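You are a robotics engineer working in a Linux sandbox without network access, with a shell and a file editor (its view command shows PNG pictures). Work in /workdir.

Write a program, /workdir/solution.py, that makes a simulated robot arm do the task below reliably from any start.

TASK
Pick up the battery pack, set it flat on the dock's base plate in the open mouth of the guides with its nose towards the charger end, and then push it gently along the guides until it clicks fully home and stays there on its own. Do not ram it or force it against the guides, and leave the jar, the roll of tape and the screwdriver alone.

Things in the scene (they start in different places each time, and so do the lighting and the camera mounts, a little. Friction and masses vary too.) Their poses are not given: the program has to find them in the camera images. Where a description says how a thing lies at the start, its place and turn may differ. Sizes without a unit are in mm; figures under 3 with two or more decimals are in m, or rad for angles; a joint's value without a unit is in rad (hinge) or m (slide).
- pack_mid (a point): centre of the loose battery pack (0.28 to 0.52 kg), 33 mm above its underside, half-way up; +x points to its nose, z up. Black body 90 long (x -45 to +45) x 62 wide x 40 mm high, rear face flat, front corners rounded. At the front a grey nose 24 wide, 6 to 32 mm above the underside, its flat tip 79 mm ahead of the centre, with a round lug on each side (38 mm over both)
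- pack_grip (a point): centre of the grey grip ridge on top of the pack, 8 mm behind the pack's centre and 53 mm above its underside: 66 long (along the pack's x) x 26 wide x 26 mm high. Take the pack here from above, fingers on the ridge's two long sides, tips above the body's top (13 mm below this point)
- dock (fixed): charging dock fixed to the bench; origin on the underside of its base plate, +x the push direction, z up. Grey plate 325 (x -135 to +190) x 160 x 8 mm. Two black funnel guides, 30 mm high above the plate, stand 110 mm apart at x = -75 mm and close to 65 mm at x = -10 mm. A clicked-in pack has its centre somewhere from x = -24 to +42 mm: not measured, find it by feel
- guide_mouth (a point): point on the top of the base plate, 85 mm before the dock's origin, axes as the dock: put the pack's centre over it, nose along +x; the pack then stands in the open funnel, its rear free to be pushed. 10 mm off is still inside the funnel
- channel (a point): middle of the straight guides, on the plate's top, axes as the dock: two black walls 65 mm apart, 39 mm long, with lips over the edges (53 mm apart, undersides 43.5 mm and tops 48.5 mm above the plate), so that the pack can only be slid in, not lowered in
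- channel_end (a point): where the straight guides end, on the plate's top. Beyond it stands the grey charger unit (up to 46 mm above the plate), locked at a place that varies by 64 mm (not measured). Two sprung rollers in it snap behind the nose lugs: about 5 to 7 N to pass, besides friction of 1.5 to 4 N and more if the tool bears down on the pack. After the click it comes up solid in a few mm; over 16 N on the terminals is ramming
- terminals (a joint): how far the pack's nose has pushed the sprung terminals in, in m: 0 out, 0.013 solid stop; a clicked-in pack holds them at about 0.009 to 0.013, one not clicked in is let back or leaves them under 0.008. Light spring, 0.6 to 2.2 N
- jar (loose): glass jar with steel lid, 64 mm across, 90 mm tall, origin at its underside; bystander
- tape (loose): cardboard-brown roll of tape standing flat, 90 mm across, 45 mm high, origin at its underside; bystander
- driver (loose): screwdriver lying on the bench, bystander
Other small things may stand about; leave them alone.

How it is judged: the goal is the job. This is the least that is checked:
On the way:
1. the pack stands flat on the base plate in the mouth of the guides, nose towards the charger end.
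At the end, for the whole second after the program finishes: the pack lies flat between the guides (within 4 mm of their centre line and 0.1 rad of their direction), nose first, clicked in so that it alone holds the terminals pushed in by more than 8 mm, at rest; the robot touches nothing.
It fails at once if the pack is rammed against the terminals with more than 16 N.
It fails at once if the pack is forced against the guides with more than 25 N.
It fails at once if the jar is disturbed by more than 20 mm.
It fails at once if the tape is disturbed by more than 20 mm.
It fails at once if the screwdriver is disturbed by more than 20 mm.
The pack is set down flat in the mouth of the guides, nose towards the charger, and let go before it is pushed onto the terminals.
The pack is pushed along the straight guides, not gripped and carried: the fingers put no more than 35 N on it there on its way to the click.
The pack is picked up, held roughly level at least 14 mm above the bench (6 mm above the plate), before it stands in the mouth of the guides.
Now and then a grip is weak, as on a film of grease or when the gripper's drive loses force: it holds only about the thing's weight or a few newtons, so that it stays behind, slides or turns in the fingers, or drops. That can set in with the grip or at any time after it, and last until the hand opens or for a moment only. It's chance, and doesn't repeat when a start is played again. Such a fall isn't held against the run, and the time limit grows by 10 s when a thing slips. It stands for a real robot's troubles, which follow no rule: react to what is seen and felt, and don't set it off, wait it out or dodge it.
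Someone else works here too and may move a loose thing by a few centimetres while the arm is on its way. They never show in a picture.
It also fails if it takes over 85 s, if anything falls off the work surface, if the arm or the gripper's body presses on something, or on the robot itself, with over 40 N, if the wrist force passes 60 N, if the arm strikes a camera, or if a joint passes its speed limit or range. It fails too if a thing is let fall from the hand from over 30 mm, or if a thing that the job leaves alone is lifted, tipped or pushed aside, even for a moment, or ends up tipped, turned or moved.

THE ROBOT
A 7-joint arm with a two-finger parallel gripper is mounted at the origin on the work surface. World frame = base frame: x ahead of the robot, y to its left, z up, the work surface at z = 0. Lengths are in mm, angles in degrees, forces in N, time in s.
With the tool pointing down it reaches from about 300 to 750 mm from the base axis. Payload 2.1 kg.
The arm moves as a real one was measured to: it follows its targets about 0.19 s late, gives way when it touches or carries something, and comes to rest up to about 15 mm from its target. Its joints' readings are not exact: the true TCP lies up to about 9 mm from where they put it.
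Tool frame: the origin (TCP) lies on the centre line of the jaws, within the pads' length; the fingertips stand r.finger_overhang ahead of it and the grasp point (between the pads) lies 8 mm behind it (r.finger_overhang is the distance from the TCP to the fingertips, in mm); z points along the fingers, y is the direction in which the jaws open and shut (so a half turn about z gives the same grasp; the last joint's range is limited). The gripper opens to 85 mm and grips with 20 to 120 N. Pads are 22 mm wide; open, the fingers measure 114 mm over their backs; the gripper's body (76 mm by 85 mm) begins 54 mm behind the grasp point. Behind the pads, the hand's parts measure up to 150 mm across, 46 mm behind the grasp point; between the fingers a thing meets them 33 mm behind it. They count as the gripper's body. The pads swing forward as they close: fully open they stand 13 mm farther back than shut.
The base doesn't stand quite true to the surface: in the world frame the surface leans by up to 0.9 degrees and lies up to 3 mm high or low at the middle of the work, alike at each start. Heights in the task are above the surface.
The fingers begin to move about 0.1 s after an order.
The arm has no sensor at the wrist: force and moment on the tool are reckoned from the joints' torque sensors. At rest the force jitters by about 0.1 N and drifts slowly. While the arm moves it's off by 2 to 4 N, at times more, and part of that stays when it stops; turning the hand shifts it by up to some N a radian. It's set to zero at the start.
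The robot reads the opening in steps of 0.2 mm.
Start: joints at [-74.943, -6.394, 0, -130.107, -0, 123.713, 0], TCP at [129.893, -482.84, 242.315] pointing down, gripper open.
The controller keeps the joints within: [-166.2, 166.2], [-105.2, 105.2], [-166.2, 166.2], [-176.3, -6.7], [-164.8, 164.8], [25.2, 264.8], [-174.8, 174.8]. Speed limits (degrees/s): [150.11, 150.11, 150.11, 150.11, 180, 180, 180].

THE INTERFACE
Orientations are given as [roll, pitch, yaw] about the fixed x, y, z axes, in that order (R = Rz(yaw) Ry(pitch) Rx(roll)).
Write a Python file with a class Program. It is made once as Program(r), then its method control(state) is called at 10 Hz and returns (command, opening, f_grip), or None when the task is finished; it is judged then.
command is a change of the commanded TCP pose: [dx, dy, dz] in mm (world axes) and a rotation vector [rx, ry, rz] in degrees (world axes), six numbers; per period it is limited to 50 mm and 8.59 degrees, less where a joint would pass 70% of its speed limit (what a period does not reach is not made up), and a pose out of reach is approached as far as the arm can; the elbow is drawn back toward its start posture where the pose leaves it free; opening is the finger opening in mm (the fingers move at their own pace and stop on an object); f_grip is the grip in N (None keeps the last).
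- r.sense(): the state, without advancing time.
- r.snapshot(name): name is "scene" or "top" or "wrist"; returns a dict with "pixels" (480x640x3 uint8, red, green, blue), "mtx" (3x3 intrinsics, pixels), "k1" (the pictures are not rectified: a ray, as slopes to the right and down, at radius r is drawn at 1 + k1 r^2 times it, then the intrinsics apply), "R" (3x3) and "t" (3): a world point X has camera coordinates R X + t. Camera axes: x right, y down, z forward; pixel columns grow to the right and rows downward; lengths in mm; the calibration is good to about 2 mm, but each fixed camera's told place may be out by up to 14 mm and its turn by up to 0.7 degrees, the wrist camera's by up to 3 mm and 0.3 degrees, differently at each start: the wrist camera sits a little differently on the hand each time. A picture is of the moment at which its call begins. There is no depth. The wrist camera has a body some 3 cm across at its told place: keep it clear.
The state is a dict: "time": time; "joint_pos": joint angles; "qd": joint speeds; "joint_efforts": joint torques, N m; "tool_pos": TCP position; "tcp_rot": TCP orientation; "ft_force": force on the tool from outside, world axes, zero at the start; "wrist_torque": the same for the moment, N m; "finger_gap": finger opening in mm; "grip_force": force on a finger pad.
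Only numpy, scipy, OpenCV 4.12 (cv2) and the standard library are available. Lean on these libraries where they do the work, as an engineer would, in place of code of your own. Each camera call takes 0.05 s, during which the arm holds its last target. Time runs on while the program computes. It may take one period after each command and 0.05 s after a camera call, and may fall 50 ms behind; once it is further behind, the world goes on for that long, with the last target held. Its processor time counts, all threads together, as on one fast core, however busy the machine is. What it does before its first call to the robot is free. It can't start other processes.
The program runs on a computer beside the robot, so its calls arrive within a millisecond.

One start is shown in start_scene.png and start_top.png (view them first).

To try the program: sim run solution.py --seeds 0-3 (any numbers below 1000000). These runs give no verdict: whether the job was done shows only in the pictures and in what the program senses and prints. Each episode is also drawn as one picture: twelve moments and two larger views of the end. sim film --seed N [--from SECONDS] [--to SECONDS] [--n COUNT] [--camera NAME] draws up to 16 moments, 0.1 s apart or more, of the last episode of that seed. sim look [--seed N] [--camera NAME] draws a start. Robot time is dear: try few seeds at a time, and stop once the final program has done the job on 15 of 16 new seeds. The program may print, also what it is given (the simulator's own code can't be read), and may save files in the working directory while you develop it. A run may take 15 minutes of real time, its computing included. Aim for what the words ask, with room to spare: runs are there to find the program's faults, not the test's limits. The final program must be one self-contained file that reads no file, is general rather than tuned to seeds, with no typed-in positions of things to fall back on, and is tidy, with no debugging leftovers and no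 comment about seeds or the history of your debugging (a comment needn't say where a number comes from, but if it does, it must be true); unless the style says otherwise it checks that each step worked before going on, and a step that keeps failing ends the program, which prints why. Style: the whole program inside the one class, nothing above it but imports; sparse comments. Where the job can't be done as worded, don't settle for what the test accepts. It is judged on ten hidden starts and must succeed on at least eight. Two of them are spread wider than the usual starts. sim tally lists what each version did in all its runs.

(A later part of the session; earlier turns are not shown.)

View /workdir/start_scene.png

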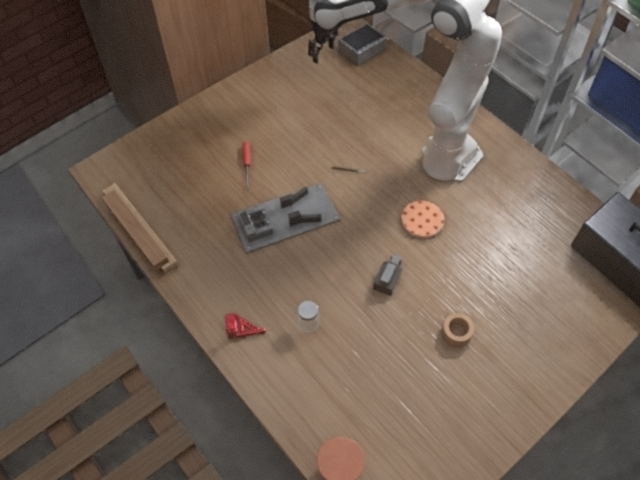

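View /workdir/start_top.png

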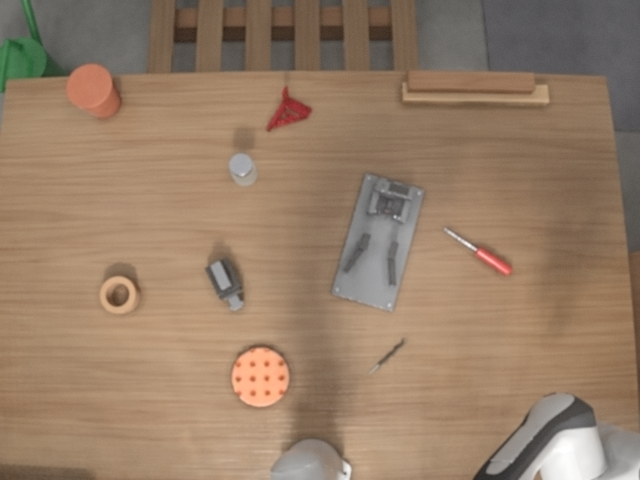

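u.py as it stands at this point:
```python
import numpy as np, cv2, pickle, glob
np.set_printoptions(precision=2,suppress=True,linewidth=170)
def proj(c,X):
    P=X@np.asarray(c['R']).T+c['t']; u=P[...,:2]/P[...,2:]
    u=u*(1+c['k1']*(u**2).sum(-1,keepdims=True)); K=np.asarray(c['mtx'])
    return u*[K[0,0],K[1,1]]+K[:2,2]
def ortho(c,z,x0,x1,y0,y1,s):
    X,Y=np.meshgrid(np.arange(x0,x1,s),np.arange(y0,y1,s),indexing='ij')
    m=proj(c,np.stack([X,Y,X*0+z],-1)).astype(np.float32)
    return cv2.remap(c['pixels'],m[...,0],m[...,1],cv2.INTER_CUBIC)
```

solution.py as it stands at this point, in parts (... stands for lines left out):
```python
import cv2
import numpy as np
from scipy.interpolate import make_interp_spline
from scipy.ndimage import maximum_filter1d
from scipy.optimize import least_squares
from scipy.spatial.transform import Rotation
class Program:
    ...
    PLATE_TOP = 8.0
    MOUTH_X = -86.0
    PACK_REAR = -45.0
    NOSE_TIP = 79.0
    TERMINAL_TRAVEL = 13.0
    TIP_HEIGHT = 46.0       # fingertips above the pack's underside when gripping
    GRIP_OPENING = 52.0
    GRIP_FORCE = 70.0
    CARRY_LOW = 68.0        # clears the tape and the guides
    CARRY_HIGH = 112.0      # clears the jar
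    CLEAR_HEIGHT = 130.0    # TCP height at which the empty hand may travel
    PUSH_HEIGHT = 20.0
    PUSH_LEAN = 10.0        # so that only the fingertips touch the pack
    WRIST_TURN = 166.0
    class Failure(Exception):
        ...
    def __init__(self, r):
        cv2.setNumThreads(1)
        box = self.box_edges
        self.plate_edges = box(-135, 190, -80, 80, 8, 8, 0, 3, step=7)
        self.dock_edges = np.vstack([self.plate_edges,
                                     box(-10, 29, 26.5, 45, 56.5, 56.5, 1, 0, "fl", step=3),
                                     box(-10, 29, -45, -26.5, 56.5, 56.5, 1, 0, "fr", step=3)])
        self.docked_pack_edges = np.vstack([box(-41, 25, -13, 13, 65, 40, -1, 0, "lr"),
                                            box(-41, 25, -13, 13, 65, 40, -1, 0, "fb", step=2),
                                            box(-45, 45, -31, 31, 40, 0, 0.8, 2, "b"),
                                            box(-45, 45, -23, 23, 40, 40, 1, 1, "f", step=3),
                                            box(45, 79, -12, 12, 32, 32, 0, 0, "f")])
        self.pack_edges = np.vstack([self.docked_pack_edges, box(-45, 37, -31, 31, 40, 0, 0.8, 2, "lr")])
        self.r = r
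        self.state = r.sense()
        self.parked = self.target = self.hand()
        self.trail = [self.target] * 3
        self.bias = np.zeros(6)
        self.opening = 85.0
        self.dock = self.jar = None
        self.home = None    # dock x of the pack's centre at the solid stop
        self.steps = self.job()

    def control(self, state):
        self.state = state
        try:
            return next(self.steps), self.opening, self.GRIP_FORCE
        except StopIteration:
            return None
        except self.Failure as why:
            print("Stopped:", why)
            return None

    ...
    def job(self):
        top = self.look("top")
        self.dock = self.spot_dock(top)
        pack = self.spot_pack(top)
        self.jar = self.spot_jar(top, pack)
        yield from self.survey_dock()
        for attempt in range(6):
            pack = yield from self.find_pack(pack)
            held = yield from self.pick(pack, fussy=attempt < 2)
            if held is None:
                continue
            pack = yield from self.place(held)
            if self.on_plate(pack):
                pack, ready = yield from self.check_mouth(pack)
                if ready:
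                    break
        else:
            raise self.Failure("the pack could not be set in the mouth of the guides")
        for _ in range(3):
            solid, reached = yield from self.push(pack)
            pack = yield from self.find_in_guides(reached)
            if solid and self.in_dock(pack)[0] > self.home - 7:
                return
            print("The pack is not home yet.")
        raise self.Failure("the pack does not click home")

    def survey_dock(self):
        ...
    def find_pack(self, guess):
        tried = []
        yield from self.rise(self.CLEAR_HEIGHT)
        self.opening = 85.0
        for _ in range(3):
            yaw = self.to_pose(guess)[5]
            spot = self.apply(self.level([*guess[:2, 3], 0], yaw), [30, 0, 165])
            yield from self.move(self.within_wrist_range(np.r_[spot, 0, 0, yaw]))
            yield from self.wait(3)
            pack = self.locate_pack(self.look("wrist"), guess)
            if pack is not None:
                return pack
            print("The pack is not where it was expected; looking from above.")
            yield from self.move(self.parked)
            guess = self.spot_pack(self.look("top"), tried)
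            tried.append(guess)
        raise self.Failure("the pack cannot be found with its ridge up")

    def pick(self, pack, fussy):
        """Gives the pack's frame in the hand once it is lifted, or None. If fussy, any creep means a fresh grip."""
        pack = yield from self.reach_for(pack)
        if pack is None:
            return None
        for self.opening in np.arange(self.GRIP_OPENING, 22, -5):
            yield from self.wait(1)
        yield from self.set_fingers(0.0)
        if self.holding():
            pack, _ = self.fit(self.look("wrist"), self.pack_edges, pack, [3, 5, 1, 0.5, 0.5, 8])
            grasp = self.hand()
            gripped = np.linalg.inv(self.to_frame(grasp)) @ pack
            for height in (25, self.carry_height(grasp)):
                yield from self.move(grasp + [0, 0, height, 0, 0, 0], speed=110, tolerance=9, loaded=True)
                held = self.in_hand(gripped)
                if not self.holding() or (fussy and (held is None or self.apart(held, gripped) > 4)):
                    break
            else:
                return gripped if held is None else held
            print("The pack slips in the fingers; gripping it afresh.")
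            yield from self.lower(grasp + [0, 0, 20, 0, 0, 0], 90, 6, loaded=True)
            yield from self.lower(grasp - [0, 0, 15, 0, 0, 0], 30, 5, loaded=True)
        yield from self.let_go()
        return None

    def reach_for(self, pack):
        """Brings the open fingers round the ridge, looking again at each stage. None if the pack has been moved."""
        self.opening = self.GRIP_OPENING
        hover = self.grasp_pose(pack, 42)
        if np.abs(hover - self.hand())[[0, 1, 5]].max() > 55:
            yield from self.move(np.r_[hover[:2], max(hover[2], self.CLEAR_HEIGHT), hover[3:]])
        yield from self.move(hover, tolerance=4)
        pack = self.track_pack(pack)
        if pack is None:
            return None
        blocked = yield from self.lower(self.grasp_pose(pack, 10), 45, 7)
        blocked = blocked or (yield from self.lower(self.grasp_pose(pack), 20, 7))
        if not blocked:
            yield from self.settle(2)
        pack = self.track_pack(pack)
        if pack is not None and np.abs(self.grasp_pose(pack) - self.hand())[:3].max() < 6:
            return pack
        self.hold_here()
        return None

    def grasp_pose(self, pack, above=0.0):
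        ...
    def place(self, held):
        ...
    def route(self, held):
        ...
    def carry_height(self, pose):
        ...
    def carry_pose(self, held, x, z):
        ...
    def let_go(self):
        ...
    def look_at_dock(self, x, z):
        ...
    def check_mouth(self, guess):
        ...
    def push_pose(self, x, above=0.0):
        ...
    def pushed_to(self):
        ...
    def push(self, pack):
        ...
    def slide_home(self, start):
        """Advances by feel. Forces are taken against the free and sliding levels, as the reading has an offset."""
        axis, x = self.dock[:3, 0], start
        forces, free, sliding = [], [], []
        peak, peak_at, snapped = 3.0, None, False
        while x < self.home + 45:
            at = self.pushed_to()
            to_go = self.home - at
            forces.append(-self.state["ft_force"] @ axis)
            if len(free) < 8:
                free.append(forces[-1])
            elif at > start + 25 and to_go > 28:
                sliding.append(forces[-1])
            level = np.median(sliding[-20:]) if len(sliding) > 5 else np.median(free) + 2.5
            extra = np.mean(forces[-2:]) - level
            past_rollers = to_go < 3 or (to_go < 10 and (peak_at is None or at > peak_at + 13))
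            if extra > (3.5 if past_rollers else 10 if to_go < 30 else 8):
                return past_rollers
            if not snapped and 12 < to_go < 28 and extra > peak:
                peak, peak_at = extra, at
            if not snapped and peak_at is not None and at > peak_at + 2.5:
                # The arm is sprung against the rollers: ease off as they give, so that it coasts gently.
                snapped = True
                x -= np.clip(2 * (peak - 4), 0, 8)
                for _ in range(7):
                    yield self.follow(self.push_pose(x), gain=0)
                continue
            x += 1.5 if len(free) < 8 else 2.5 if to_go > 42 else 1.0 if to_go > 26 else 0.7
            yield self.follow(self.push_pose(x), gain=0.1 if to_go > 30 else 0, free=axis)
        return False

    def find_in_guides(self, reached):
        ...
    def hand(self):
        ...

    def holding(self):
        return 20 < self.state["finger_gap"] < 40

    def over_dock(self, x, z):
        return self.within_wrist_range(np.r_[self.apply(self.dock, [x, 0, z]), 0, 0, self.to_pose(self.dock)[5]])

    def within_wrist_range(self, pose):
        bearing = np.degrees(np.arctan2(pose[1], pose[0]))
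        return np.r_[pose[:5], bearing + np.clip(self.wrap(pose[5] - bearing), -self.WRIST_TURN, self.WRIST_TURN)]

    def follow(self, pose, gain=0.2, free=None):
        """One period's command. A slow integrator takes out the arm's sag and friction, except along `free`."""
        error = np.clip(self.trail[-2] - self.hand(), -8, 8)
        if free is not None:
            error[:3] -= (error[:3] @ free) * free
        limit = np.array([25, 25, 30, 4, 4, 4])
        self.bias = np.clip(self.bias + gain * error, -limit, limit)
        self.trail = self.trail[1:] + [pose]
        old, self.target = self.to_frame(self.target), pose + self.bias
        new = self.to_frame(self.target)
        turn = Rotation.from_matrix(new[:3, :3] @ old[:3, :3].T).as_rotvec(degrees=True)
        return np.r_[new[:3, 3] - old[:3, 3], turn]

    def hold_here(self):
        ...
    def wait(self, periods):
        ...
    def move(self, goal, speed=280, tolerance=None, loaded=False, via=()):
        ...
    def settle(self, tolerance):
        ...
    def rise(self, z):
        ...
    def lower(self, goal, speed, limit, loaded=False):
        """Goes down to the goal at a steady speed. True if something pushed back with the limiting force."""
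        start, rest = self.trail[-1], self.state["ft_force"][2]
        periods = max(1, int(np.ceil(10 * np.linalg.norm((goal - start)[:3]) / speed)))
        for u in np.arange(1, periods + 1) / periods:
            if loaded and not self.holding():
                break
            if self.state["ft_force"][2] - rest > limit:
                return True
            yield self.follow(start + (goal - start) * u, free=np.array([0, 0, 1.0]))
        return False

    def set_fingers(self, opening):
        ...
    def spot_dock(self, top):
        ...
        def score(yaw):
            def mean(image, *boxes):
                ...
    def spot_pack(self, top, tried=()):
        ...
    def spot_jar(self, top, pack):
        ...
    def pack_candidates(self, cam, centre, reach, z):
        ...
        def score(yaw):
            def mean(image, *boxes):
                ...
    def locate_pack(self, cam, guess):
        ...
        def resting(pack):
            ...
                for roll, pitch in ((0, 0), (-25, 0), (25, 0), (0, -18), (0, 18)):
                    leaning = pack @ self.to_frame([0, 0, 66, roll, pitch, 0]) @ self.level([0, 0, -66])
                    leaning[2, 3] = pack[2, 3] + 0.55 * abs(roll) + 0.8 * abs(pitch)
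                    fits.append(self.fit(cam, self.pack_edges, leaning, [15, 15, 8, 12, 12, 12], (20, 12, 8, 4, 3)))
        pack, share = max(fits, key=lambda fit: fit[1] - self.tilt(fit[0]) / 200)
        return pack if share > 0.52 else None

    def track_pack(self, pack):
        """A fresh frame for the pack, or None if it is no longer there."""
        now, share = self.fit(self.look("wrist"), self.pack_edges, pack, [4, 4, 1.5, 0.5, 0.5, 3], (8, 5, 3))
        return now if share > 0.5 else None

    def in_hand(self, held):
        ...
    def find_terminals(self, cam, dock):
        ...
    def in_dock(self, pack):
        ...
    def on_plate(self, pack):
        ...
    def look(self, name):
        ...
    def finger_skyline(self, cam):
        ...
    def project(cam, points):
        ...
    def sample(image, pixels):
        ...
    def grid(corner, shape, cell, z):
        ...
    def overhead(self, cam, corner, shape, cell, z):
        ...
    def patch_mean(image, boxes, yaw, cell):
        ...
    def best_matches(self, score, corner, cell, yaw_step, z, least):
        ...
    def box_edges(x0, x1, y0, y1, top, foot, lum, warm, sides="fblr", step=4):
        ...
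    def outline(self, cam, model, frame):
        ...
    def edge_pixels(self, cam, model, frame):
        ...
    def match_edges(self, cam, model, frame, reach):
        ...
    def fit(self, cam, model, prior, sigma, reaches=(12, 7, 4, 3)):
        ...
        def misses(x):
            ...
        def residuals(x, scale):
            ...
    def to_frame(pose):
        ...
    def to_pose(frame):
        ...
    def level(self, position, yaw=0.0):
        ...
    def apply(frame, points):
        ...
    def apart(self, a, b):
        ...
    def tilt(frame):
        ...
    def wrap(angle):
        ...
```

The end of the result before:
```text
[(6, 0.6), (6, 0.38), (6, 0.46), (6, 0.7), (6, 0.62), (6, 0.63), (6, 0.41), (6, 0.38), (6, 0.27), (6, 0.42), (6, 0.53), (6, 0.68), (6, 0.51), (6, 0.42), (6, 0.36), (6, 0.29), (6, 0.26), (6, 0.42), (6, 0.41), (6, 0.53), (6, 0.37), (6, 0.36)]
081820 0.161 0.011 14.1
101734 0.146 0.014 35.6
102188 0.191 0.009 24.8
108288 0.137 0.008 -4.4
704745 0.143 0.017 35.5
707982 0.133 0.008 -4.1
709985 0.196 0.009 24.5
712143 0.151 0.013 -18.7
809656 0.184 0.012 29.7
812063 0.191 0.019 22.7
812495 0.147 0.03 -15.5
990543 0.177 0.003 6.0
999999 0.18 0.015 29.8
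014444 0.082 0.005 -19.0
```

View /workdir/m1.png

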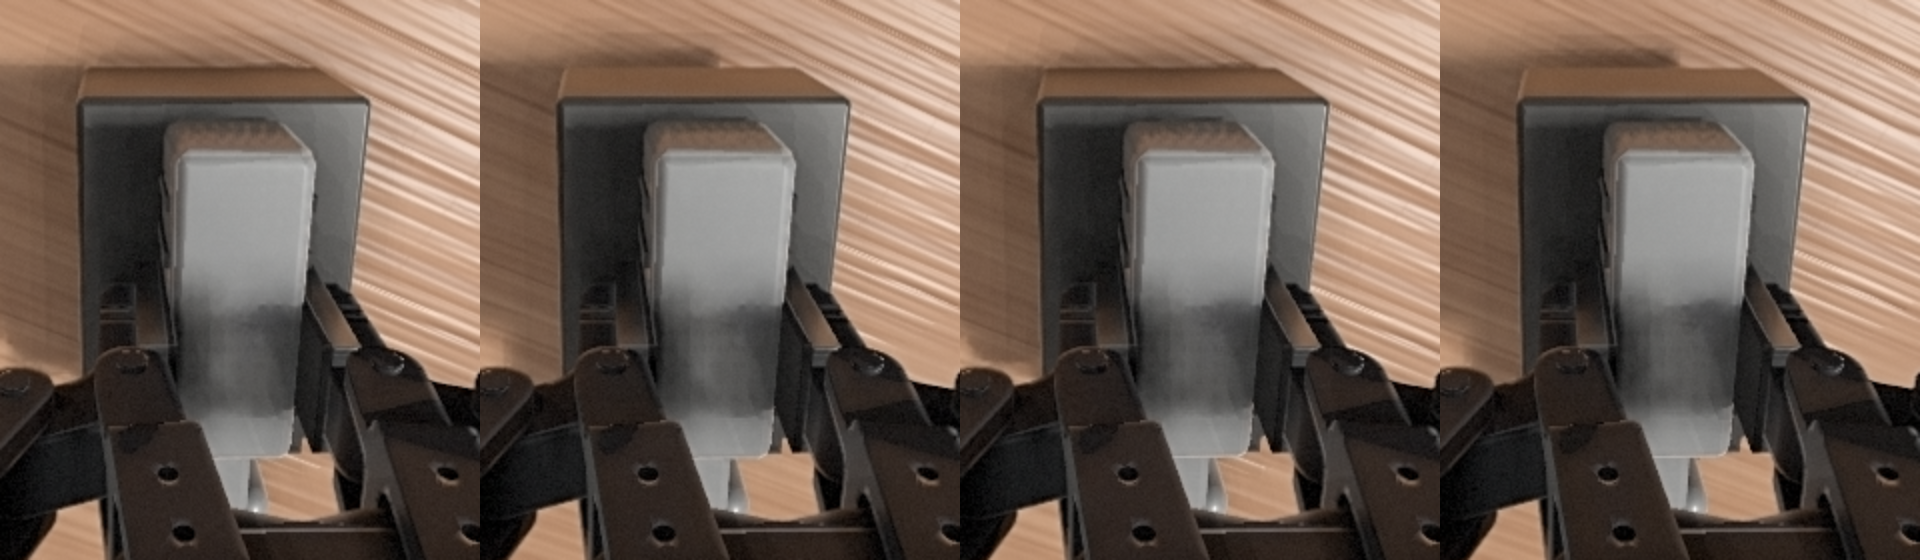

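```bash
cd /workdir; python3 - <<'E'
s=open('solution.py').read()
def rep(a,b,new):
    global s
    i=s.index(a); j=s.index(b,i); s=s[:i]+new+s[j:]
def sub(a,b):
    global s
    assert a in s,a
    s=s.replace(a,b)
rep("    def within_wrist_range","    def follow",'''    def within_wrist_range(self, pose):
        """Unwinds the yaw for the last joint. In the sector it cannot reach, the hand stays on its present side."""
        bearing = np.degrees(np.arctan2(pose[1], pose[0]))
        turn = self.wrap(pose[5] - bearing)
        if abs(turn) > 177 and abs(self.trail[-1][5] - bearing) > 150:
            turn = np.copysign(180, self.trail[-1][5] - bearing)
        return np.r_[pose[:5], bearing + np.clip(turn, -self.WRIST_TURN, self.WRIST_TURN)]

''')
sub("self.reach_for(pack)","self.reach_for(pack, 0.5 if fussy else 0.38)")
sub("def reach_for(self, pack):","def reach_for(self, pack, least_share):")
sub("self.track_pack(pack)","self.track_pack(pack, least_share)")
sub("def track_pack(self, pack):","def track_pack(self, pack, least_share):")
sub("return now if share > 0.5 else","return now if share > least_share else")
sub("        self.opening = 85.0\n        self.dock","        self.upward_forces = []\n        self.opening = 85.0\n        self.dock")
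sub("        self.state = state\n","        self.state = state\n        self.upward_forces = self.upward_forces[-4:] + [state[\"ft_force\"][2]]\n")
sub('start, rest = self.trail[-1], self.state["ft_force"][2]','start, rest = self.trail[-1], np.median(self.upward_forces)')
sub('if self.state["ft_force"][2] - rest > limit','if self.upward_forces[-1] - rest > limit')
sub('''            if solid and self.in_dock(pack)[0] > self.home - 7:
                return
''','''            x, y, _, _, _, yaw = self.in_dock(pack)
            if solid and x > self.home - 7:
                print(f"Clicked home: {self.home - x:.1f} mm from the stop, {y:.1f} mm and {yaw:.1f} degrees off line.")
                return
''')
sub("        for self.opening in np.arange(self.GRIP_OPENING, 22, -5):\n","        while self.opening > 25:\n            self.opening -= 5\n")
open('solution.py','w').write(s)
E
cat solution.py dbg_tail.py > dbg.py; sim run dbg.py --seeds 118,123,126,137
(cat dbg.py; echo "Program.WRIST_TURN=157") > w.py; sim run w.py --seeds 3
cat > t8.py <<'E'
from u import *
for f in sorted(glob.glob('d/run_*'))[5:]:
    D=pickle.load(open(f,'rb')); q=np.array([l['joint_pos'] for l in D['log']]); L=D['log']
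    k=[i for i in range(1,len(L)) if L[i]['phase']=='let_go' and L[i-1]['phase']=='place'][-1]
    z=(np.linalg.inv(L[k]['dock'])@np.r_[L[k]['hand'][:3],1])[2]
    print(f[-10:-4],'q7',np.abs(q[:,6]).max().round(1),'q4',q[:,3].min().round(1),q[:,3].max().round(1),'release z',z.round(1),'last dz',np.diff([l['hand'][2] for l in L[k-4:k+1]]),'gap',round(L[k-1]['finger_gap'],1))
E
python3 t8.py
```

```text
seed 118: ran (38.1 s, 1.7 s of it while the program computed)
  peaks (forces smoothed over 0.04 s; joint_speed as a share of its limit): {'wrist_N': 7.23, 'joint_speed': 0.37}; upsets: ['pack was moved 15 mm at 4.6 s']
  printed:
    Clicked home: 2.4 mm from the stop, 0.2 mm and 0.2 degrees off line.
    run 1799216122956 ['22.2 RES mouth [-83.6  -1.4   8.   -0.3   0.2  -0.1] True', '34.0 RES slide True to_go 4.6', '36.7 RES end [ 4.5  0.2  8.  -0.  -0.   0.2] rel home -2.4 (home 7.0)']
seed 123: ran (38.08 s, 1.88 s of it while the program computed)
  peaks (forces smoothed over 0.04 s; joint_speed as a share of its limit): {'wrist_N': 6.76, 'joint_speed': 0.5}; upsets: ['pack was moved 18 mm at 4.4 s']
  printed:
    Clicked home: 1.1 mm from the stop, 0.3 mm and -0.3 degrees off line.
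    run 1799216122346 ['20.1 RES mouth [-84.6  -2.9   8.5   0.5   0.2   0. ] True', '34.0 RES slide True to_go 0.2', '36.6 RES end [29.7  0.3  8.   0.   0.  -0.3] rel home -1.1 (home 30.8)']
seed 126: ran (46.64 s, 1.14 s of it while the program computed)
  peaks (forces smoothed over 0.04 s; joint_speed as a share of its limit): {'wrist_N': 7.88, 'joint_speed': 0.39}; upsets: ['pack was moved 18 mm at 4.2 s']
  printed:
    The pack slips in the fingers; gripping it afresh.
    Clicked home: 1.8 mm from the stop, 0.2 mm and 0.2 degrees off line.
    run 1799216141075 ['29.2 RES mouth [-84.2  -2.2   8.    0.3   0.5  -0.4] True', '42.6 RES slide True to_go -0.3', '45.2 RES end [10.5  0.2  7.9  0.   0.   0.2] rel home -1.8 (home 12.3)']
seed 137: ran (35.48 s, 1.48 s of it while the program computed)
  peaks (forces smoothed over 0.04 s; joint_speed as a share of its limit): {'wrist_N': 8.19, 'joint_speed': 0.41}; upsets: ['pack was moved 26 mm at 4.1 s']
  printed:
    Clicked home: 2.2 mm from the stop, -0.1 mm and 0.3 degrees off line.
    run 1799216118005 ['18.7 RES mouth [-83.7  -2.9   7.    0.3  -0.1  -0.2] True', '31.4 RES slide True to_go -3.6', '34.1 RES end [-19.8  -0.1   8.    0.   -0.    0.3] rel home -2.2 (home -17.6)']
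seed 118 drawn, picture: /workdir/pics/film_22_118.png
seed 123 drawn, picture: /workdir/pics/film_22_123.png
seed 126 drawn, picture: /workdir/pics/film_22_126.png
seed 137 drawn, picture: /workdir/pics/film_22_137.png
4 run
seed 3: ran (54.94 s, 2.19 s of it while the program computed)
  peaks (forces smoothed over 0.04 s; joint_speed as a share of its limit): {'wrist_N': 12.31, 'joint_speed': 0.36}; upsets: ['pack was moved 25 mm at 5.8 s']
  printed:
    Clicked home: 1.0 mm from the stop, 1.1 mm and -0.2 degrees off line.
    run 1799216194959 ['23.9 RES mouth [-85.9  -3.9   7.8  -0.3  -0.4 -10.2] False', '36.6 RES mouth [-85.5  -1.6   7.6  -0.1  -0.7   0.7] True', '50.8 RES slide True to_go -1.6', '53.4 RES end [23.6  1.1  7.9  0.   0.  -0.2] rel home -1.0 (home 24.7)']
seed 3 drawn, picture: /workdir/pics/film_23_3.png
1 run
704745 q7 48.4 q4 -155.9 -96.5 release z 67.1 last dz [-1.5  -0.59 -0.06 -0.03] gap 24.8
707982 q7 114.3 q4 -143.9 -86.7 release z 66.9 last dz [-0.86 -0.03 -0.1  -0.09] gap 24.6
709985 q7 166.4 q4 -165.7 -111.4 release z 64.9 last dz [-1.48  0.   -0.11 -0.11] gap 25.9
712143 q7 7.9 q4 -150.4 -99.0 release z 65.1 last dz [-0.34 -0.01 -0.03 -0.03] gap 24.6
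809656 q7 164.5 q4 -166.5 -99.2 release z 174.6 last dz [1.3  3.   2.09 0.7 ] gap 20.7
812063 q7 137.2 q4 -152.6 -105.7 release z 66.5 last dz [-1.59 -0.36  0.   -0.02] gap 24.6
812495 q7 48.8 q4 -144.6 -95.5 release z 63.4 last dz [-0.05 -0.06 -0.06 -0.05] gap 24.6
990543 q7 52.6 q4 -149.8 -102.7 release z 65.3 last dz [-0.17 -0.   -0.   -0.06] gap 24.8
999999 q7 164.4 q4 -163.1 -122.7 release z 64.2 last dz [-1.47 -0.09 -0.06 -0.06] gap 24.8
014444 q7 26.9 q4 -165.6 -120.9 release z 65.1 last dz [-1.31 -0.04  0.   -0.01] gap 24.8
118005 q7 57.5 q4 -171.2 -129.1 release z 63.6 last dz [-0.96 -0.02 -0.02 -0.03] gap 24.6
122346 q7 93.9 q4 -160.3 -84.0 release z 65.7 last dz [-0.4  -0.01 -0.01 -0.04] gap 24.6
122956 q7 112.8 q4 -158.8 -108.8 release z 66.1 last dz [-1.01  0.02 -0.03 -0.05] gap 24.8
141075 q7 139.2 q4 -150.0 -102.8 release z 65.8 last dz [-0.08 -0.05 -0.06 -0.05] gap 24.6
194959 q7 157.5 q4 -166.0 -123.7 release z 66.3 last dz [-1.45 -1.46 -1.6  -1.61] gap 24.4
```

```bash
cd /workdir; python3 show.py 194959 | head -30 | cut -c1-170;  python3 show.py 194959 z | grep -E ' (pick|place) \[' | awk '$1<22 {print $1,$2,$(NF-1),$NF}' | tr '\n' ';' | cut -c1-1500;echo; python3 show.py 141075 | sed -n 5,16p | cut -c1-170
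```

```text
0.0   fit 0 138 [ 534.  -145.9    0.    -0.    -0.    -5.8] 1.0 hand [-219.6  477.7 -241.7   -0.1   -0.    69.1] dock None
0.0 survey_dock [ 129.8 -482.5  241.2    0.     0.1  -74.9] 85.491 [0. 0. 0.]
3.7   fit 1 138 [ 535.7 -145.     1.7   -0.3   -0.8   -5.6] 1.0 hand [   0.4   -3.4 -173.    -0.8   -0.7    1.2] dock [ 1.7  1.1  1.7 -0.3 -0.8  0.2]
3.7 find_pack [ 535.3 -143.1  174.7    0.5   -0.1   -6.8] 85.077 [-2.3 -0.6 -1.7]
8.0   fit 2 128 [ 411.9  315.1   -2.1    0.4   -0.3 -148.5] 0.82 hand [ -36.8  -40.7 -166.9    0.8    0.9   20.9] dock [-168.4  445.6    1.9   -0.5   -1.1 -142.8]
8.0 pick [386.6 269.1 165.6   0.   -1.2 190.5] 85.077 [ 0.2 -2.4 -1.2]
8.0 reach_for [386.6 269.1 165.6   0.   -1.2 190.5] 85.077 [ 0.2 -2.4 -1.2]
9.4   fit 3 128 [ 411.2  314.8   -2.3    0.6    0.2 -148.3] 0.85 hand [ -7.3  -1.5 -98.9   1.1   1.1  17.1] dock [-169.   445.3    1.7   -0.3   -0.6 -142.6]
11.1   fit 4 128 [ 410.9  315.1   -1.9    0.7    0.5 -148.4] 0.64 hand [ -1.6  -0.9 -57.7   0.6   0.5  17.1] dock [-169.4  445.5    2.1   -0.1   -0.3 -142.7]
12.2   fit 5 128 [ 411.5  314.5   -1.8    0.7    0.7 -150.6] 0.83 hand [ -1.1   0.2 -56.5   0.2   0.4  14.6] dock [-168.7  444.9    2.2   -0.2   -0.2 -144.9]
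12.8   fit 6 128 [ 412.7  312.    20.8    1.     0.3 -150.9] 0.86 hand [ -1.    0.1 -56.7   0.1   0.3  14.6] dock [-166.8  442.5   24.8    0.1   -0.6 -145.3]
13.6   fit 7 128 [ 413.7  312.1   68.6    1.2    0.3 -151. ] 0.86 hand [ -1.1   0.1 -56.7   0.2   0.2  14.7] dock [-164.8  442.6   72.6    0.3   -0.6 -145.4]
13.6 place [412.1 312.8 125.3   0.9   0.4 194.3] 29.394 [ 0.3 -2.5 -6.4]
18.0   fit 8 128 [ 366.3 -121.4   69.7    1.     1.3   -3.6] 0.94 hand [ -1.3   0.2 -56.3   0.2   0.3  14.6] dock [-169.1    6.5   72.1    1.3    2.5    2. ]
19.1   fit 9 128 [ 443.2 -137.5   66.5   -0.2    0.5   -4.9] 0.76 hand [ -1.2   0.3 -56.3   0.3   0.3  14.6] dock [-91.   -2.   67.2   0.    1.7   0.8]
21.9 let_go [ 452.7 -137.4   64.2    0.    -0.2  -20.5] 29.394 [-2.   0.4  0.7]
23.0 check_mouth [ 459.7 -138.6  106.1    0.3   -1.3  -20.5] 51.956999999999994 [ 0.4 -0.9 -0.5]
23.9   fit 10 172 [ 534.8 -142.8   -0.3   -0.3   -0.4   -5.3] 0.97 hand [  45.     0.  -137.8   -0.5    0.8    1.5] dock [-0.8  2.1 -1.4 -0.1  0.8  0.4]
23.9   fit 10 128 [ 448.8 -138.7    7.    -0.5   -0.9  -15.5] 0.74 hand [ -40.7   -6.  -128.8   -0.9    0.2   -8.7] dock [-85.9  -3.9   7.8  -0.3  -0.4 -10.2]
23.9 RES mouth [-85.9  -3.9   7.8  -0.3  -0.4 -10.2] False
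23.9 find_pack [ 487.3 -137.5  136.6    0.2   -1.2   -6.7] 85.077 [-1.8  0.5 -0.5]
24.9   fit 11 128 [ 448.3 -139.3    6.6   -0.5   -0.3  -15.4] 0.71 hand [ -38.5   -3.7 -163.4   -0.9    0.6   -0.8] dock [-86.4  -4.5   7.4  -0.2   0.2 -10.1]
24.9 pick [ 483.7 -145.9  170.5    0.4   -0.9  -14.6] 85.077 [-1.1 -0.1 -1.6]
24.9 reach_for [ 483.7 -145.9  170.5    0.4   -0.9  -14.6] 85.077 [-1.1 -0.1 -1.6]
26.0   fit 12 128 [ 449.  -137.6    6.7   -0.6   -0.3  -15.8] 0.65 hand [  2.7  -1.9 -99.6  -0.9  -1.3  -0.8] dock [-85.8  -2.7   7.5  -0.3   0.1 -10.6]
27.7   fit 13 128 [ 449.  -136.7    6.5   -0.5   -0.5  -16.1] 0.78 hand [ -2.    1.1 -58.   -0.4  -0.5  -0.1] dock [-85.9  -1.8   7.3  -0.2  -0.  -10.8]
28.8   fit 14 128 [ 449.  -137.1    6.3   -0.5   -0.5  -16.5] 0.65 hand [ -2.   -0.2 -56.8  -0.4  -0.5  -0.8] dock [-85.9  -2.3   7.2  -0.2  -0.1 -11.3]
29.4   fit 15 128 [ 447.3 -136.5   26.2   -0.3    0.   -16.6] 0.75 hand [ -2.8  -0.2 -58.2  -0.3  -0.3  -0.9] dock [-87.5  -1.9  27.   -0.1   0.5 -11.4]
30.2   fit 16 128 [ 450.8 -137.3   75.8   -0.5   -0.6  -16.6] 0.72 hand [ -2.5  -0.3 -59.1  -0.5  -0.3  -0.8] dock [-83.6  -2.7  76.6  -0.2  -0.1 -11.3]
30.2 place [ 453.  -137.6  134.9    0.    -0.3  -15.8] 24.426 [-1.  -0.4 -4.2]
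8.0 pick -2.4 -1.2];13.6 place -2.5 -6.4];11.1 pick 52.0 0;11.3 pick 52.0 0;11.4 pick 47.0 0;11.5 pick 42.0 0;11.6 pick 37.1 0;11.7 pick 32.3 11;11.8 pick 29.4 56;11.9 pick 29.4 56;12.0 pick 29.4 56;12.1 pick 29.4 56;12.2 pick 29.4 56;12.3 pick 29.4 56;12.4 pick 29.4 56;12.5 pick 29.4 56;12.6 pick 29.4 56;12.7 pick 29.4 56;12.8 pick 29.4 56;13.0 pick 29.4 56;13.1 pick 29.4 56;13.2 pick 29.4 56;13.3 pick 29.4 56;13.4 pick 29.4 56;13.5 pick 29.4 56;13.6 place 29.4 56;13.7 place 29.4 56;13.8 place 29.4 56;13.9 place 29.4 56;14.0 place 29.4 56;14.1 place 29.4 56;14.2 place 29.4 56;14.3 place 29.4 56;14.4 place 29.4 56;14.5 place 29.4 56;14.6 place 29.4 56;14.7 place 29.4 56;14.8 place 29.4 56;14.9 place 29.4 56;15.0 place 29.4 56;15.1 place 29.4 56;15.2 place 29.4 56;15.3 place 29.4 56;15.4 place 29.4 56;15.5 place 29.4 56;15.6 place 29.4 56;15.7 place 29.4 56;15.8 place 29.4 56;15.9 place 29.4 56;16.0 place 29.4 56;16.1 place 29.4 56;16.2 place 29.4 56;16.3 place 29.4 56;16.4 place 29.4 56;16.5 place 29.4 56;16.6 place 29.4 56;16.7 place 29.4 56;16.8 place 29.4 56;16.9 place 29.4 56;17.0 place 29.4 56;17.1 place 29.4 56;17.2 place 29.4 56;17.3 place 29.4 56;17.4 place 29.4 56;17.5 place 29.4 56;17.6 place 29.4 56;17.7 place 29.4 56;17.8 place 29.4 56;17.9 place 29.4 56;18.0 place 29.4 56;18.2 place 29.4 56;18.3 place 29.4 56;18.4 place 29.4 56;18.5 place 29.4 56;18.6 place 29.4 56;18.7 place 29.4 56;18.8 place 29.4 56;18.9 place 29.4 56;19.0 place 29.4 56;19.1 place 29.4 56;19.2

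6.9   fit 2 128 [572.5 212.7  -3.9   0.2   0.  160.4] 0.93 hand [ -31.1  -16.4 -164.    -0.8    1.1    1. ] dock [-49.3 181.1   1.1  -0.1  -1.3 152.3]
6.9 pick [541.5 210.  160.9   1.   -1.1 159.3] 85.077 [-0.9 -0.4  0.6]
6.9 reach_for [541.5 210.  160.9   1.   -1.1 159.3] 85.077 [-0.9 -0.4  0.6]
8.4   fit 3 128 [570.4 213.5  -4.    0.1   0.3 160.3] 0.62 hand [ -3.5  -0.5 -99.6  -0.    0.8   0.4] dock [-51.3 182.1   1.   -0.2  -1.  152.3]
10.2   fit 4 128 [569.5 214.1  -3.2   0.1   0.2 160.4] 0.66 hand [ -1.3  -0.3 -57.7   0.1   0.2   0.1] dock [-52.1 182.8   1.9  -0.2  -1.1 152.4]
11.3   fit 5 128 [570.  214.2  -2.8   0.1   0.3 160.8] 0.71 hand [ -1.6  -0.2 -54.9   0.1   0.3   0.5] dock [-51.6 182.9   2.3  -0.2  -1.  152.8]
12.0 let_go [571.6 213.2  81.4  -0.1   0.4 159.9] 17.595 [-0.6 -0.2  1. ]
13.3 find_pack [575.6 213.4 133.4  -0.3   1.1 159.5] 51.956999999999994 [-0.6 -0.   0.4]
14.1   fit 6 128 [573.6 213.   -3.4   0.   -0.1 159.9] 0.91 hand [ -21.7    3.9 -175.4    0.1   -0.6   -0.9] dock [-48.2 181.2   1.6  -0.2  -1.3 151.9]
14.1 pick [552.8 224.2 171.9  -0.    0.5 160.8] 85.077 [-1.2  0.  -0.4]
14.1 reach_for [552.8 224.2 171.9  -0.    0.5 160.8] 85.077 [-1.2  0.  -0.4]
15.6   fit 7 128 [571.6 214.3  -3.6  -0.    0.2 160. ] 0.71 hand [  -1.8   -2.5 -100.1   -0.5    0.4    0.4] dock [-50.  182.7   1.4  -0.3  -1.1 152. ]
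```

```bash
cd /workdir; sed -i 's/past_rollers = to_go < 3 or (to_go < 10 and (peak_at is None or at > peak_at + 13))/past_rollers = to_go < 8 if peak_at is None else to_go < 1 or (to_go < 11 and at > peak_at + 13)/; s/if not snapped and 12 < to_go < 28 and/if not snapped and 9 < to_go < 28 and/' solution.py; awk 'length>120' solution.py; wc -l solution.py; sed -n 1,400p solution.py
```

```text
685 solution.py
import cv2
import numpy as np
from scipy.interpolate import make_interp_spline
from scipy.ndimage import maximum_filter1d
from scipy.optimize import least_squares
from scipy.spatial.transform import Rotation


class Program:
    """Sets the battery pack in the dock's mouth and pushes it home.

    Frames are 4x4, in mm; those of the pack and the dock have their origin on the underside. The hand frame is the
    tool's with z turned up, and a pose is [x, y, z, roll, pitch, yaw]. The steps are generators of commands.
    """

    PLATE_TOP = 8.0
    MOUTH_X = -86.0
    PACK_REAR = -45.0
    NOSE_TIP = 79.0
    TERMINAL_TRAVEL = 13.0
    TIP_HEIGHT = 46.0       # fingertips above the pack's underside when gripping
    GRIP_OPENING = 52.0
    GRIP_FORCE = 70.0
    CARRY_LOW = 68.0        # clears the tape and the guides
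    CARRY_HIGH = 112.0      # clears the jar
    CLEAR_HEIGHT = 130.0    # TCP height at which the empty hand may travel
    PUSH_HEIGHT = 20.0
    PUSH_LEAN = 10.0        # so that only the fingertips touch the pack
    WRIST_TURN = 166.0

    class Failure(Exception):
        pass

    def __init__(self, r):
        cv2.setNumThreads(1)
        box = self.box_edges
        self.plate_edges = box(-135, 190, -80, 80, 8, 8, 0, 3, step=7)
        self.dock_edges = np.vstack([self.plate_edges,
                                     box(-10, 29, 26.5, 45, 56.5, 56.5, 1, 0, "fl", step=3),
                                     box(-10, 29, -45, -26.5, 56.5, 56.5, 1, 0, "fr", step=3)])
        self.docked_pack_edges = np.vstack([box(-41, 25, -13, 13, 65, 40, -1, 0, "lr"),
                                            box(-41, 25, -13, 13, 65, 40, -1, 0, "fb", step=2),
                                            box(-45, 45, -31, 31, 40, 0, 0.8, 2, "b"),
                                            box(-45, 45, -23, 23, 40, 40, 1, 1, "f", step=3),
                                            box(45, 79, -12, 12, 32, 32, 0, 0, "f")])
        self.pack_edges = np.vstack([self.docked_pack_edges, box(-45, 37, -31, 31, 40, 0, 0.8, 2, "lr")])
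        self.r = r
        self.state = r.sense()
        self.parked = self.target = self.hand()
        self.trail = [self.target] * 3
        self.bias = np.zeros(6)
        self.upward_forces = []
        self.opening = 85.0
        self.dock = self.jar = None
        self.home = None    # dock x of the pack's centre at the solid stop
        self.steps = self.job()

    def control(self, state):
        self.state = state
        self.upward_forces = self.upward_forces[-4:] + [state["ft_force"][2]]
        try:
            return next(self.steps), self.opening, self.GRIP_FORCE
        except StopIteration:
            return None
        except self.Failure as why:
            print("Stopped:", why)
            return None

    # ---------------------------------------------------------------- the job

    def job(self):
        top = self.look("top")
        self.dock = self.spot_dock(top)
        pack = self.spot_pack(top)
        self.jar = self.spot_jar(top, pack)
        yield from self.survey_dock()
        for attempt in range(6):
            pack = yield from self.find_pack(pack)
            held = yield from self.pick(pack, fussy=attempt < 2)
            if held is None:
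                continue
            pack = yield from self.place(held)
            if self.on_plate(pack):
                pack, ready = yield from self.check_mouth(pack)
                if ready:
                    break
        else:
            raise self.Failure("the pack could not be set in the mouth of the guides")
        for _ in range(3):
            solid, reached = yield from self.push(pack)
            pack = yield from self.find_in_guides(reached)
            x, y, _, _, _, yaw = self.in_dock(pack)
            if solid and x > self.home - 7:
                print(f"Clicked home: {self.home - x:.1f} mm from the stop, {y:.1f} mm and {yaw:.1f} degrees off line.")
                return
            print("The pack is not home yet.")
        raise self.Failure("the pack does not click home")

    def survey_dock(self):
        for x, z in ((5, 175), (25, 160), (-10, 200)):
            yield from self.move(self.over_dock(x, z))
            yield from self.wait(4)
            cam = self.look("wrist")
            dock, _ = self.fit(cam, self.plate_edges, self.dock, [30, 30, 8, 1, 1, 5], (40, 20, 10))
            dock, share = self.fit(cam, self.dock_edges, dock, [10, 10, 8, 1.5, 1.5, 3], (8, 4, 3))
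            terminals = self.find_terminals(cam, dock)
            if share > 0.6 and terminals is not None:
                self.dock, self.home = dock, terminals + self.TERMINAL_TRAVEL - self.NOSE_TIP
                return
        raise self.Failure("the wrist camera cannot make out the dock and its terminals")

    def find_pack(self, guess):
        tried = []
        yield from self.rise(self.CLEAR_HEIGHT)
        self.opening = 85.0
        for _ in range(3):
            yaw = self.to_pose(guess)[5]
            spot = self.apply(self.level([*guess[:2, 3], 0], yaw), [30, 0, 165])
            yield from self.move(self.within_wrist_range(np.r_[spot, 0, 0, yaw]))
            yield from self.wait(3)
            pack = self.locate_pack(self.look("wrist"), guess)
            if pack is not None:
                return pack
            print("The pack is not where it was expected; looking from above.")
            yield from self.move(self.parked)
            guess = self.spot_pack(self.look("top"), tried)
            tried.append(guess)
        raise self.Failure("the pack cannot be found with its ridge up")

    def pick(self, pack, fussy):
        """Gives the pack's frame in the hand once it is lifted, or None. If fussy, any creep means a fresh grip."""
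        pack = yield from self.reach_for(pack, 0.5 if fussy else 0.38)
        if pack is None:
            return None
        while self.opening > 25:
            self.opening -= 5
            yield from self.wait(1)
        yield from self.set_fingers(0.0)
        if self.holding():
            pack, _ = self.fit(self.look("wrist"), self.pack_edges, pack, [3, 5, 1, 0.5, 0.5, 8])
            grasp = self.hand()
            gripped = np.linalg.inv(self.to_frame(grasp)) @ pack
            for height in (25, self.carry_height(grasp)):
                yield from self.move(grasp + [0, 0, height, 0, 0, 0], speed=110, tolerance=9, loaded=True)
                held = self.in_hand(gripped)
                if not self.holding() or (fussy and (held is None or self.apart(held, gripped) > 4)):
                    break
            else:
                return gripped if held is None else held
            print("The pack slips in the fingers; gripping it afresh.")
            yield from self.lower(grasp + [0, 0, 20, 0, 0, 0], 90, 6, loaded=True)
            yield from self.lower(grasp - [0, 0, 15, 0, 0, 0], 30, 5, loaded=True)
        yield from self.let_go()
        return None

    def reach_for(self, pack, least_share):
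        """Brings the open fingers round the ridge, looking again at each stage. None if the pack has been moved."""
        self.opening = self.GRIP_OPENING
        hover = self.grasp_pose(pack, 42)
        if np.abs(hover - self.hand())[[0, 1, 5]].max() > 55:
            yield from self.move(np.r_[hover[:2], max(hover[2], self.CLEAR_HEIGHT), hover[3:]])
        yield from self.move(hover, tolerance=4)
        pack = self.track_pack(pack, least_share)
        if pack is None:
            return None
        blocked = yield from self.lower(self.grasp_pose(pack, 10), 45, 7)
        blocked = blocked or (yield from self.lower(self.grasp_pose(pack), 20, 7))
        if not blocked:
            yield from self.settle(2)
        pack = self.track_pack(pack, least_share)
        if pack is not None and np.abs(self.grasp_pose(pack) - self.hand())[:3].max() < 6:
            return pack
        self.hold_here()
        return None

    def grasp_pose(self, pack, above=0.0):
        hand = pack @ self.level([2, 0, self.TIP_HEIGHT + self.r.finger_overhang])
        if self.tilt(hand) < 6:
            hand = self.level(hand[:3, 3], self.to_pose(hand)[5])
        return self.within_wrist_range(self.to_pose(hand @ self.level([0, 0, above])))

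    def place(self, held):
        """Carries the pack to the mouth, coming from behind so as not to pass over the guides. Gives its frame."""
        *via, behind = self.route(held)
        yield from self.move(behind, speed=170, loaded=True, via=via)
        for height, tolerance in ((self.CARRY_LOW, 5), (48, 3)):
            now = self.in_hand(held)
            held = held if now is None else now
            yield from self.move(self.carry_pose(held, self.MOUTH_X, height), 150, tolerance, loaded=True)
        yield from self.lower(self.carry_pose(held, self.MOUTH_X, self.PLATE_TOP + 8), 40, 6, loaded=True)
        yield from self.lower(self.carry_pose(held, self.MOUTH_X, -20), 18, 4.5, loaded=True)
        if not self.holding():
            print("The pack slipped out of the hand.")
        pack = self.to_frame(self.hand()) @ held
        yield from self.let_go()
        return pack

    def route(self, held):
        """Hand poses on a curve round the end of the guides, no higher than the jar requires."""
        start, end = self.trail[-1], self.carry_pose(held, -160, 0)
        if np.hypot(*end[:2]) < 330:
            end = self.carry_pose(held, -120, 0)
        axis = self.dock[:3, 0]
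        ahead = max(0.0, (start - end)[:3] @ axis)
        poses = []
        for u in np.linspace(0, 1, 11)[1:]:
            pose = start + (end - start) * u
            pose[:3] -= axis * ahead * u * (1 - u)
            pose[2] = end[2] + self.carry_height(pose)
            poses.append(pose)
        return poses

    def carry_height(self, pose):
        """Low where possible, as a pack that slips from low down is more likely to land upright."""
        from_jar = 0 if self.jar is None else np.linalg.norm(pose[:2] - self.jar)
        return np.interp(from_jar, [180, 230], [self.CARRY_HIGH, self.CARRY_LOW])

    def carry_pose(self, held, x, z):
        """The hand pose that puts the held pack level on the dock's centre line."""
        if self.tilt(held) < 4:
            held = self.level(held[:3, 3], self.to_pose(held)[5])
        pack = self.to_frame(self.over_dock(x, z))
        return self.within_wrist_range(self.to_pose(pack @ np.linalg.inv(held)))

    def let_go(self):
        yield from self.set_fingers(self.GRIP_OPENING)
        self.hold_here()
        yield from self.rise(self.hand()[2] + 40)

    def look_at_dock(self, x, z):
        yield from self.rise(100)
        self.opening = 85.0
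        yield from self.move(self.over_dock(x, z))
        yield from self.wait(4)
        cam = self.look("wrist")
        dock, share = self.fit(cam, self.dock_edges, self.dock, [5, 5, 4, 1, 1, 1], (10, 5, 3))
        if share > 0.5:
            self.dock = dock
        return cam

    def check_mouth(self, guess):
        pack = self.locate_pack((yield from self.look_at_dock(-45, 135)), guess)
        if pack is None:
            return guess, False
        x, y, z, roll, pitch, yaw = self.in_dock(pack)
        flat = abs(z - self.PLATE_TOP) < 6 and np.hypot(roll, pitch) < 4
        return pack, flat and -100 < x < -70 and abs(y) < 8 and abs(yaw) < 8

    def push_pose(self, x, above=0.0):
        """The hand pose at which the shut fingertips meet the rear of a pack whose centre is at dock x."""
        radius = np.hypot(*self.apply(self.dock, [x + self.PACK_REAR - 12, 0, 0])[:2])
        lean = np.interp(radius, [315, 360], [0, self.PUSH_LEAN])  # the elbow has no room to lean near the base
        tip = Rotation.from_euler("y", -lean, degrees=True).apply([11, 0, -self.r.finger_overhang])
        pose = self.over_dock(x + self.PACK_REAR - tip[0], self.PLATE_TOP + self.PUSH_HEIGHT + above - tip[2])
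        pose[4] = -lean
        return pose

    def pushed_to(self):
        return self.home + (self.hand() - self.push_pose(self.home))[:3] @ self.dock[:3, 0]

    def push(self, pack):
        """Pushes from behind and backs off. Gives whether the solid stop was felt, and the dock x reached."""
        solid, reached = False, self.in_dock(pack)[0]
        start = reached - 20
        self.opening = 0.0
        yield from self.move(self.push_pose(start, 70), tolerance=5)
        if not (yield from self.lower(self.push_pose(start), 50, 7)):
            yield from self.settle(3)
            solid = yield from self.slide_home(start)
            reached = self.pushed_to()
            self.hold_here()
            self.bias = np.zeros(6)
            yield from self.move(self.push_pose(reached - 28, 8), speed=70, tolerance=12)
        yield from self.rise(self.hand()[2] + 70)
        return solid, reached

    def slide_home(self, start):
        """Advances by feel. Forces are taken against the free and sliding levels, as the reading has an offset."""
        axis, x = self.dock[:3, 0], start
        forces, free, sliding = [], [], []
        peak, peak_at, snapped = 3.0, None, False
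        while x < self.home + 45:
            at = self.pushed_to()
            to_go = self.home - at
            forces.append(-self.state["ft_force"] @ axis)
            if len(free) < 8:
                free.append(forces[-1])
            elif at > start + 25 and to_go > 28:
                sliding.append(forces[-1])
            level = np.median(sliding[-20:]) if len(sliding) > 5 else np.median(free) + 2.5
            extra = np.mean(forces[-2:]) - level
            past_rollers = to_go < 8 if peak_at is None else to_go < 1 or (to_go < 11 and at > peak_at + 13)
            if extra > (3.5 if past_rollers else 10 if to_go < 30 else 8):
                return past_rollers
            if not snapped and 9 < to_go < 28 and extra > peak:
                peak, peak_at = extra, at
            if not snapped and peak_at is not None and at > peak_at + 2.5:
                # The arm is sprung against the rollers: ease off as they give, so that it coasts gently.
                snapped = True
                x -= np.clip(2 * (peak - 4), 0, 8)
                for _ in range(7):
                    yield self.follow(self.push_pose(x), gain=0)
                continue
            x += 1.5 if len(free) < 8 else 2.5 if to_go > 42 else 1.0 if to_go > 26 else 0.7
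            yield self.follow(self.push_pose(x), gain=0.1 if to_go > 30 else 0, free=axis)
        return False

    def find_in_guides(self, reached):
        cam = yield from self.look_at_dock(5, 175)
        fits = [self.fit(cam, self.docked_pack_edges, self.dock @ self.level([x, 0, self.PLATE_TOP]),
                         [10, 10, 0.3, 0.2, 0.2, 2], (8, 4, 3)) for x in reached + np.arange(-32, 21, 4)]
        pack, share = max(fits, key=lambda found: found[1])
        if share < 0.5:
            raise self.Failure("the pack cannot be seen between the guides")
        return pack

    # ---------------------------------------------------------------- motion

    def hand(self):
        tool = Rotation.from_euler("xyz", self.state["tcp_rot"], degrees=True)
        roll, pitch, yaw = (tool * Rotation.from_rotvec([np.pi, 0, 0])).as_euler("xyz", degrees=True)
        joints = self.state["joint_pos"]
        unwound = joints[0] + joints[2] - joints[6]
        return np.r_[self.state["tool_pos"], roll, pitch, unwound + self.wrap(yaw - unwound)]

    def holding(self):
        return 20 < self.state["finger_gap"] < 40

    def over_dock(self, x, z):
        return self.within_wrist_range(np.r_[self.apply(self.dock, [x, 0, z]), 0, 0, self.to_pose(self.dock)[5]])

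    def within_wrist_range(self, pose):
        """Unwinds the yaw for the last joint. In the sector it cannot reach, the hand stays on its present side."""
        bearing = np.degrees(np.arctan2(pose[1], pose[0]))
        turn = self.wrap(pose[5] - bearing)
        if abs(turn) > 177 and abs(self.trail[-1][5] - bearing) > 150:
            turn = np.copysign(180, self.trail[-1][5] - bearing)
        return np.r_[pose[:5], bearing + np.clip(turn, -self.WRIST_TURN, self.WRIST_TURN)]

    def follow(self, pose, gain=0.2, free=None):
        """One period's command. A slow integrator takes out the arm's sag and friction, except along `free`."""
        error = np.clip(self.trail[-2] - self.hand(), -8, 8)
        if free is not None:
            error[:3] -= (error[:3] @ free) * free
        limit = np.array([25, 25, 30, 4, 4, 4])
        self.bias = np.clip(self.bias + gain * error, -limit, limit)
        self.trail = self.trail[1:] + [pose]
        old, self.target = self.to_frame(self.target), pose + self.bias
        new = self.to_frame(self.target)
        turn = Rotation.from_matrix(new[:3, :3] @ old[:3, :3].T).as_rotvec(degrees=True)
        return np.r_[new[:3, 3] - old[:3, 3], turn]

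    def hold_here(self):
        self.trail = [self.hand()] * 3

    def wait(self, periods):
        for _ in range(periods):
            yield self.follow(self.trail[-1], gain=0)

    def move(self, goal, speed=280, tolerance=None, loaded=False, via=()):
        """A smooth move, straight unless given poses to pass. A loaded one ends as soon as the pack is lost."""
        knots, old_bias = np.array([self.trail[-1], *via, goal]), self.bias
        path = make_interp_spline(np.linspace(0, 1, len(knots)), knots, k=1)
        distance = np.linalg.norm(np.diff(knots[:, :3], axis=0), axis=1).sum()
        turn = np.abs(goal - knots[0])[3:].max()
        rising = goal[2] - knots[0, 2] > 0.7 * distance
        new_bias = np.array([0, 0, 2 + 7 * loaded + 8 * rising, 0, 0, 0]) if distance > 24 else old_bias
        periods = int(np.ceil(10 * max(distance / speed, turn / 50, np.sqrt(distance / 220), 0.1)))
        for u in np.arange(1, periods + 1) / periods:
            if loaded and not self.holding():
                return
            self.bias = old_bias + (new_bias - old_bias) * u
            yield self.follow(path(u * u * (3 - 2 * u)), gain=0)
        if tolerance:
            yield from self.wait(2)
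            yield from self.settle(tolerance)

    def settle(self, tolerance):
        for _ in range(15):
            error = np.abs(self.trail[-1] - self.hand())
            if error[:3].max() < tolerance and error[3:].max() < 2:
                return
            yield self.follow(self.trail[-1], gain=0.25)

    def rise(self, z):
        if self.hand()[2] < z - 10:
            yield from self.move(np.r_[self.trail[-1][:2], z, self.trail[-1][3:]], tolerance=12)

    def lower(self, goal, speed, limit, loaded=False):
        """Goes down to the goal at a steady speed. True if something pushed back with the limiting force."""
        start, rest = self.trail[-1], np.median(self.upward_forces)
        periods = max(1, int(np.ceil(10 * np.linalg.norm((goal - start)[:3]) / speed)))
        for u in np.arange(1, periods + 1) / periods:
            if loaded and not self.holding():
                break
            if self.upward_forces[-1] - rest > limit:
                return True
            yield self.follow(start + (goal - start) * u, free=np.array([0, 0, 1.0]))
        return False
```

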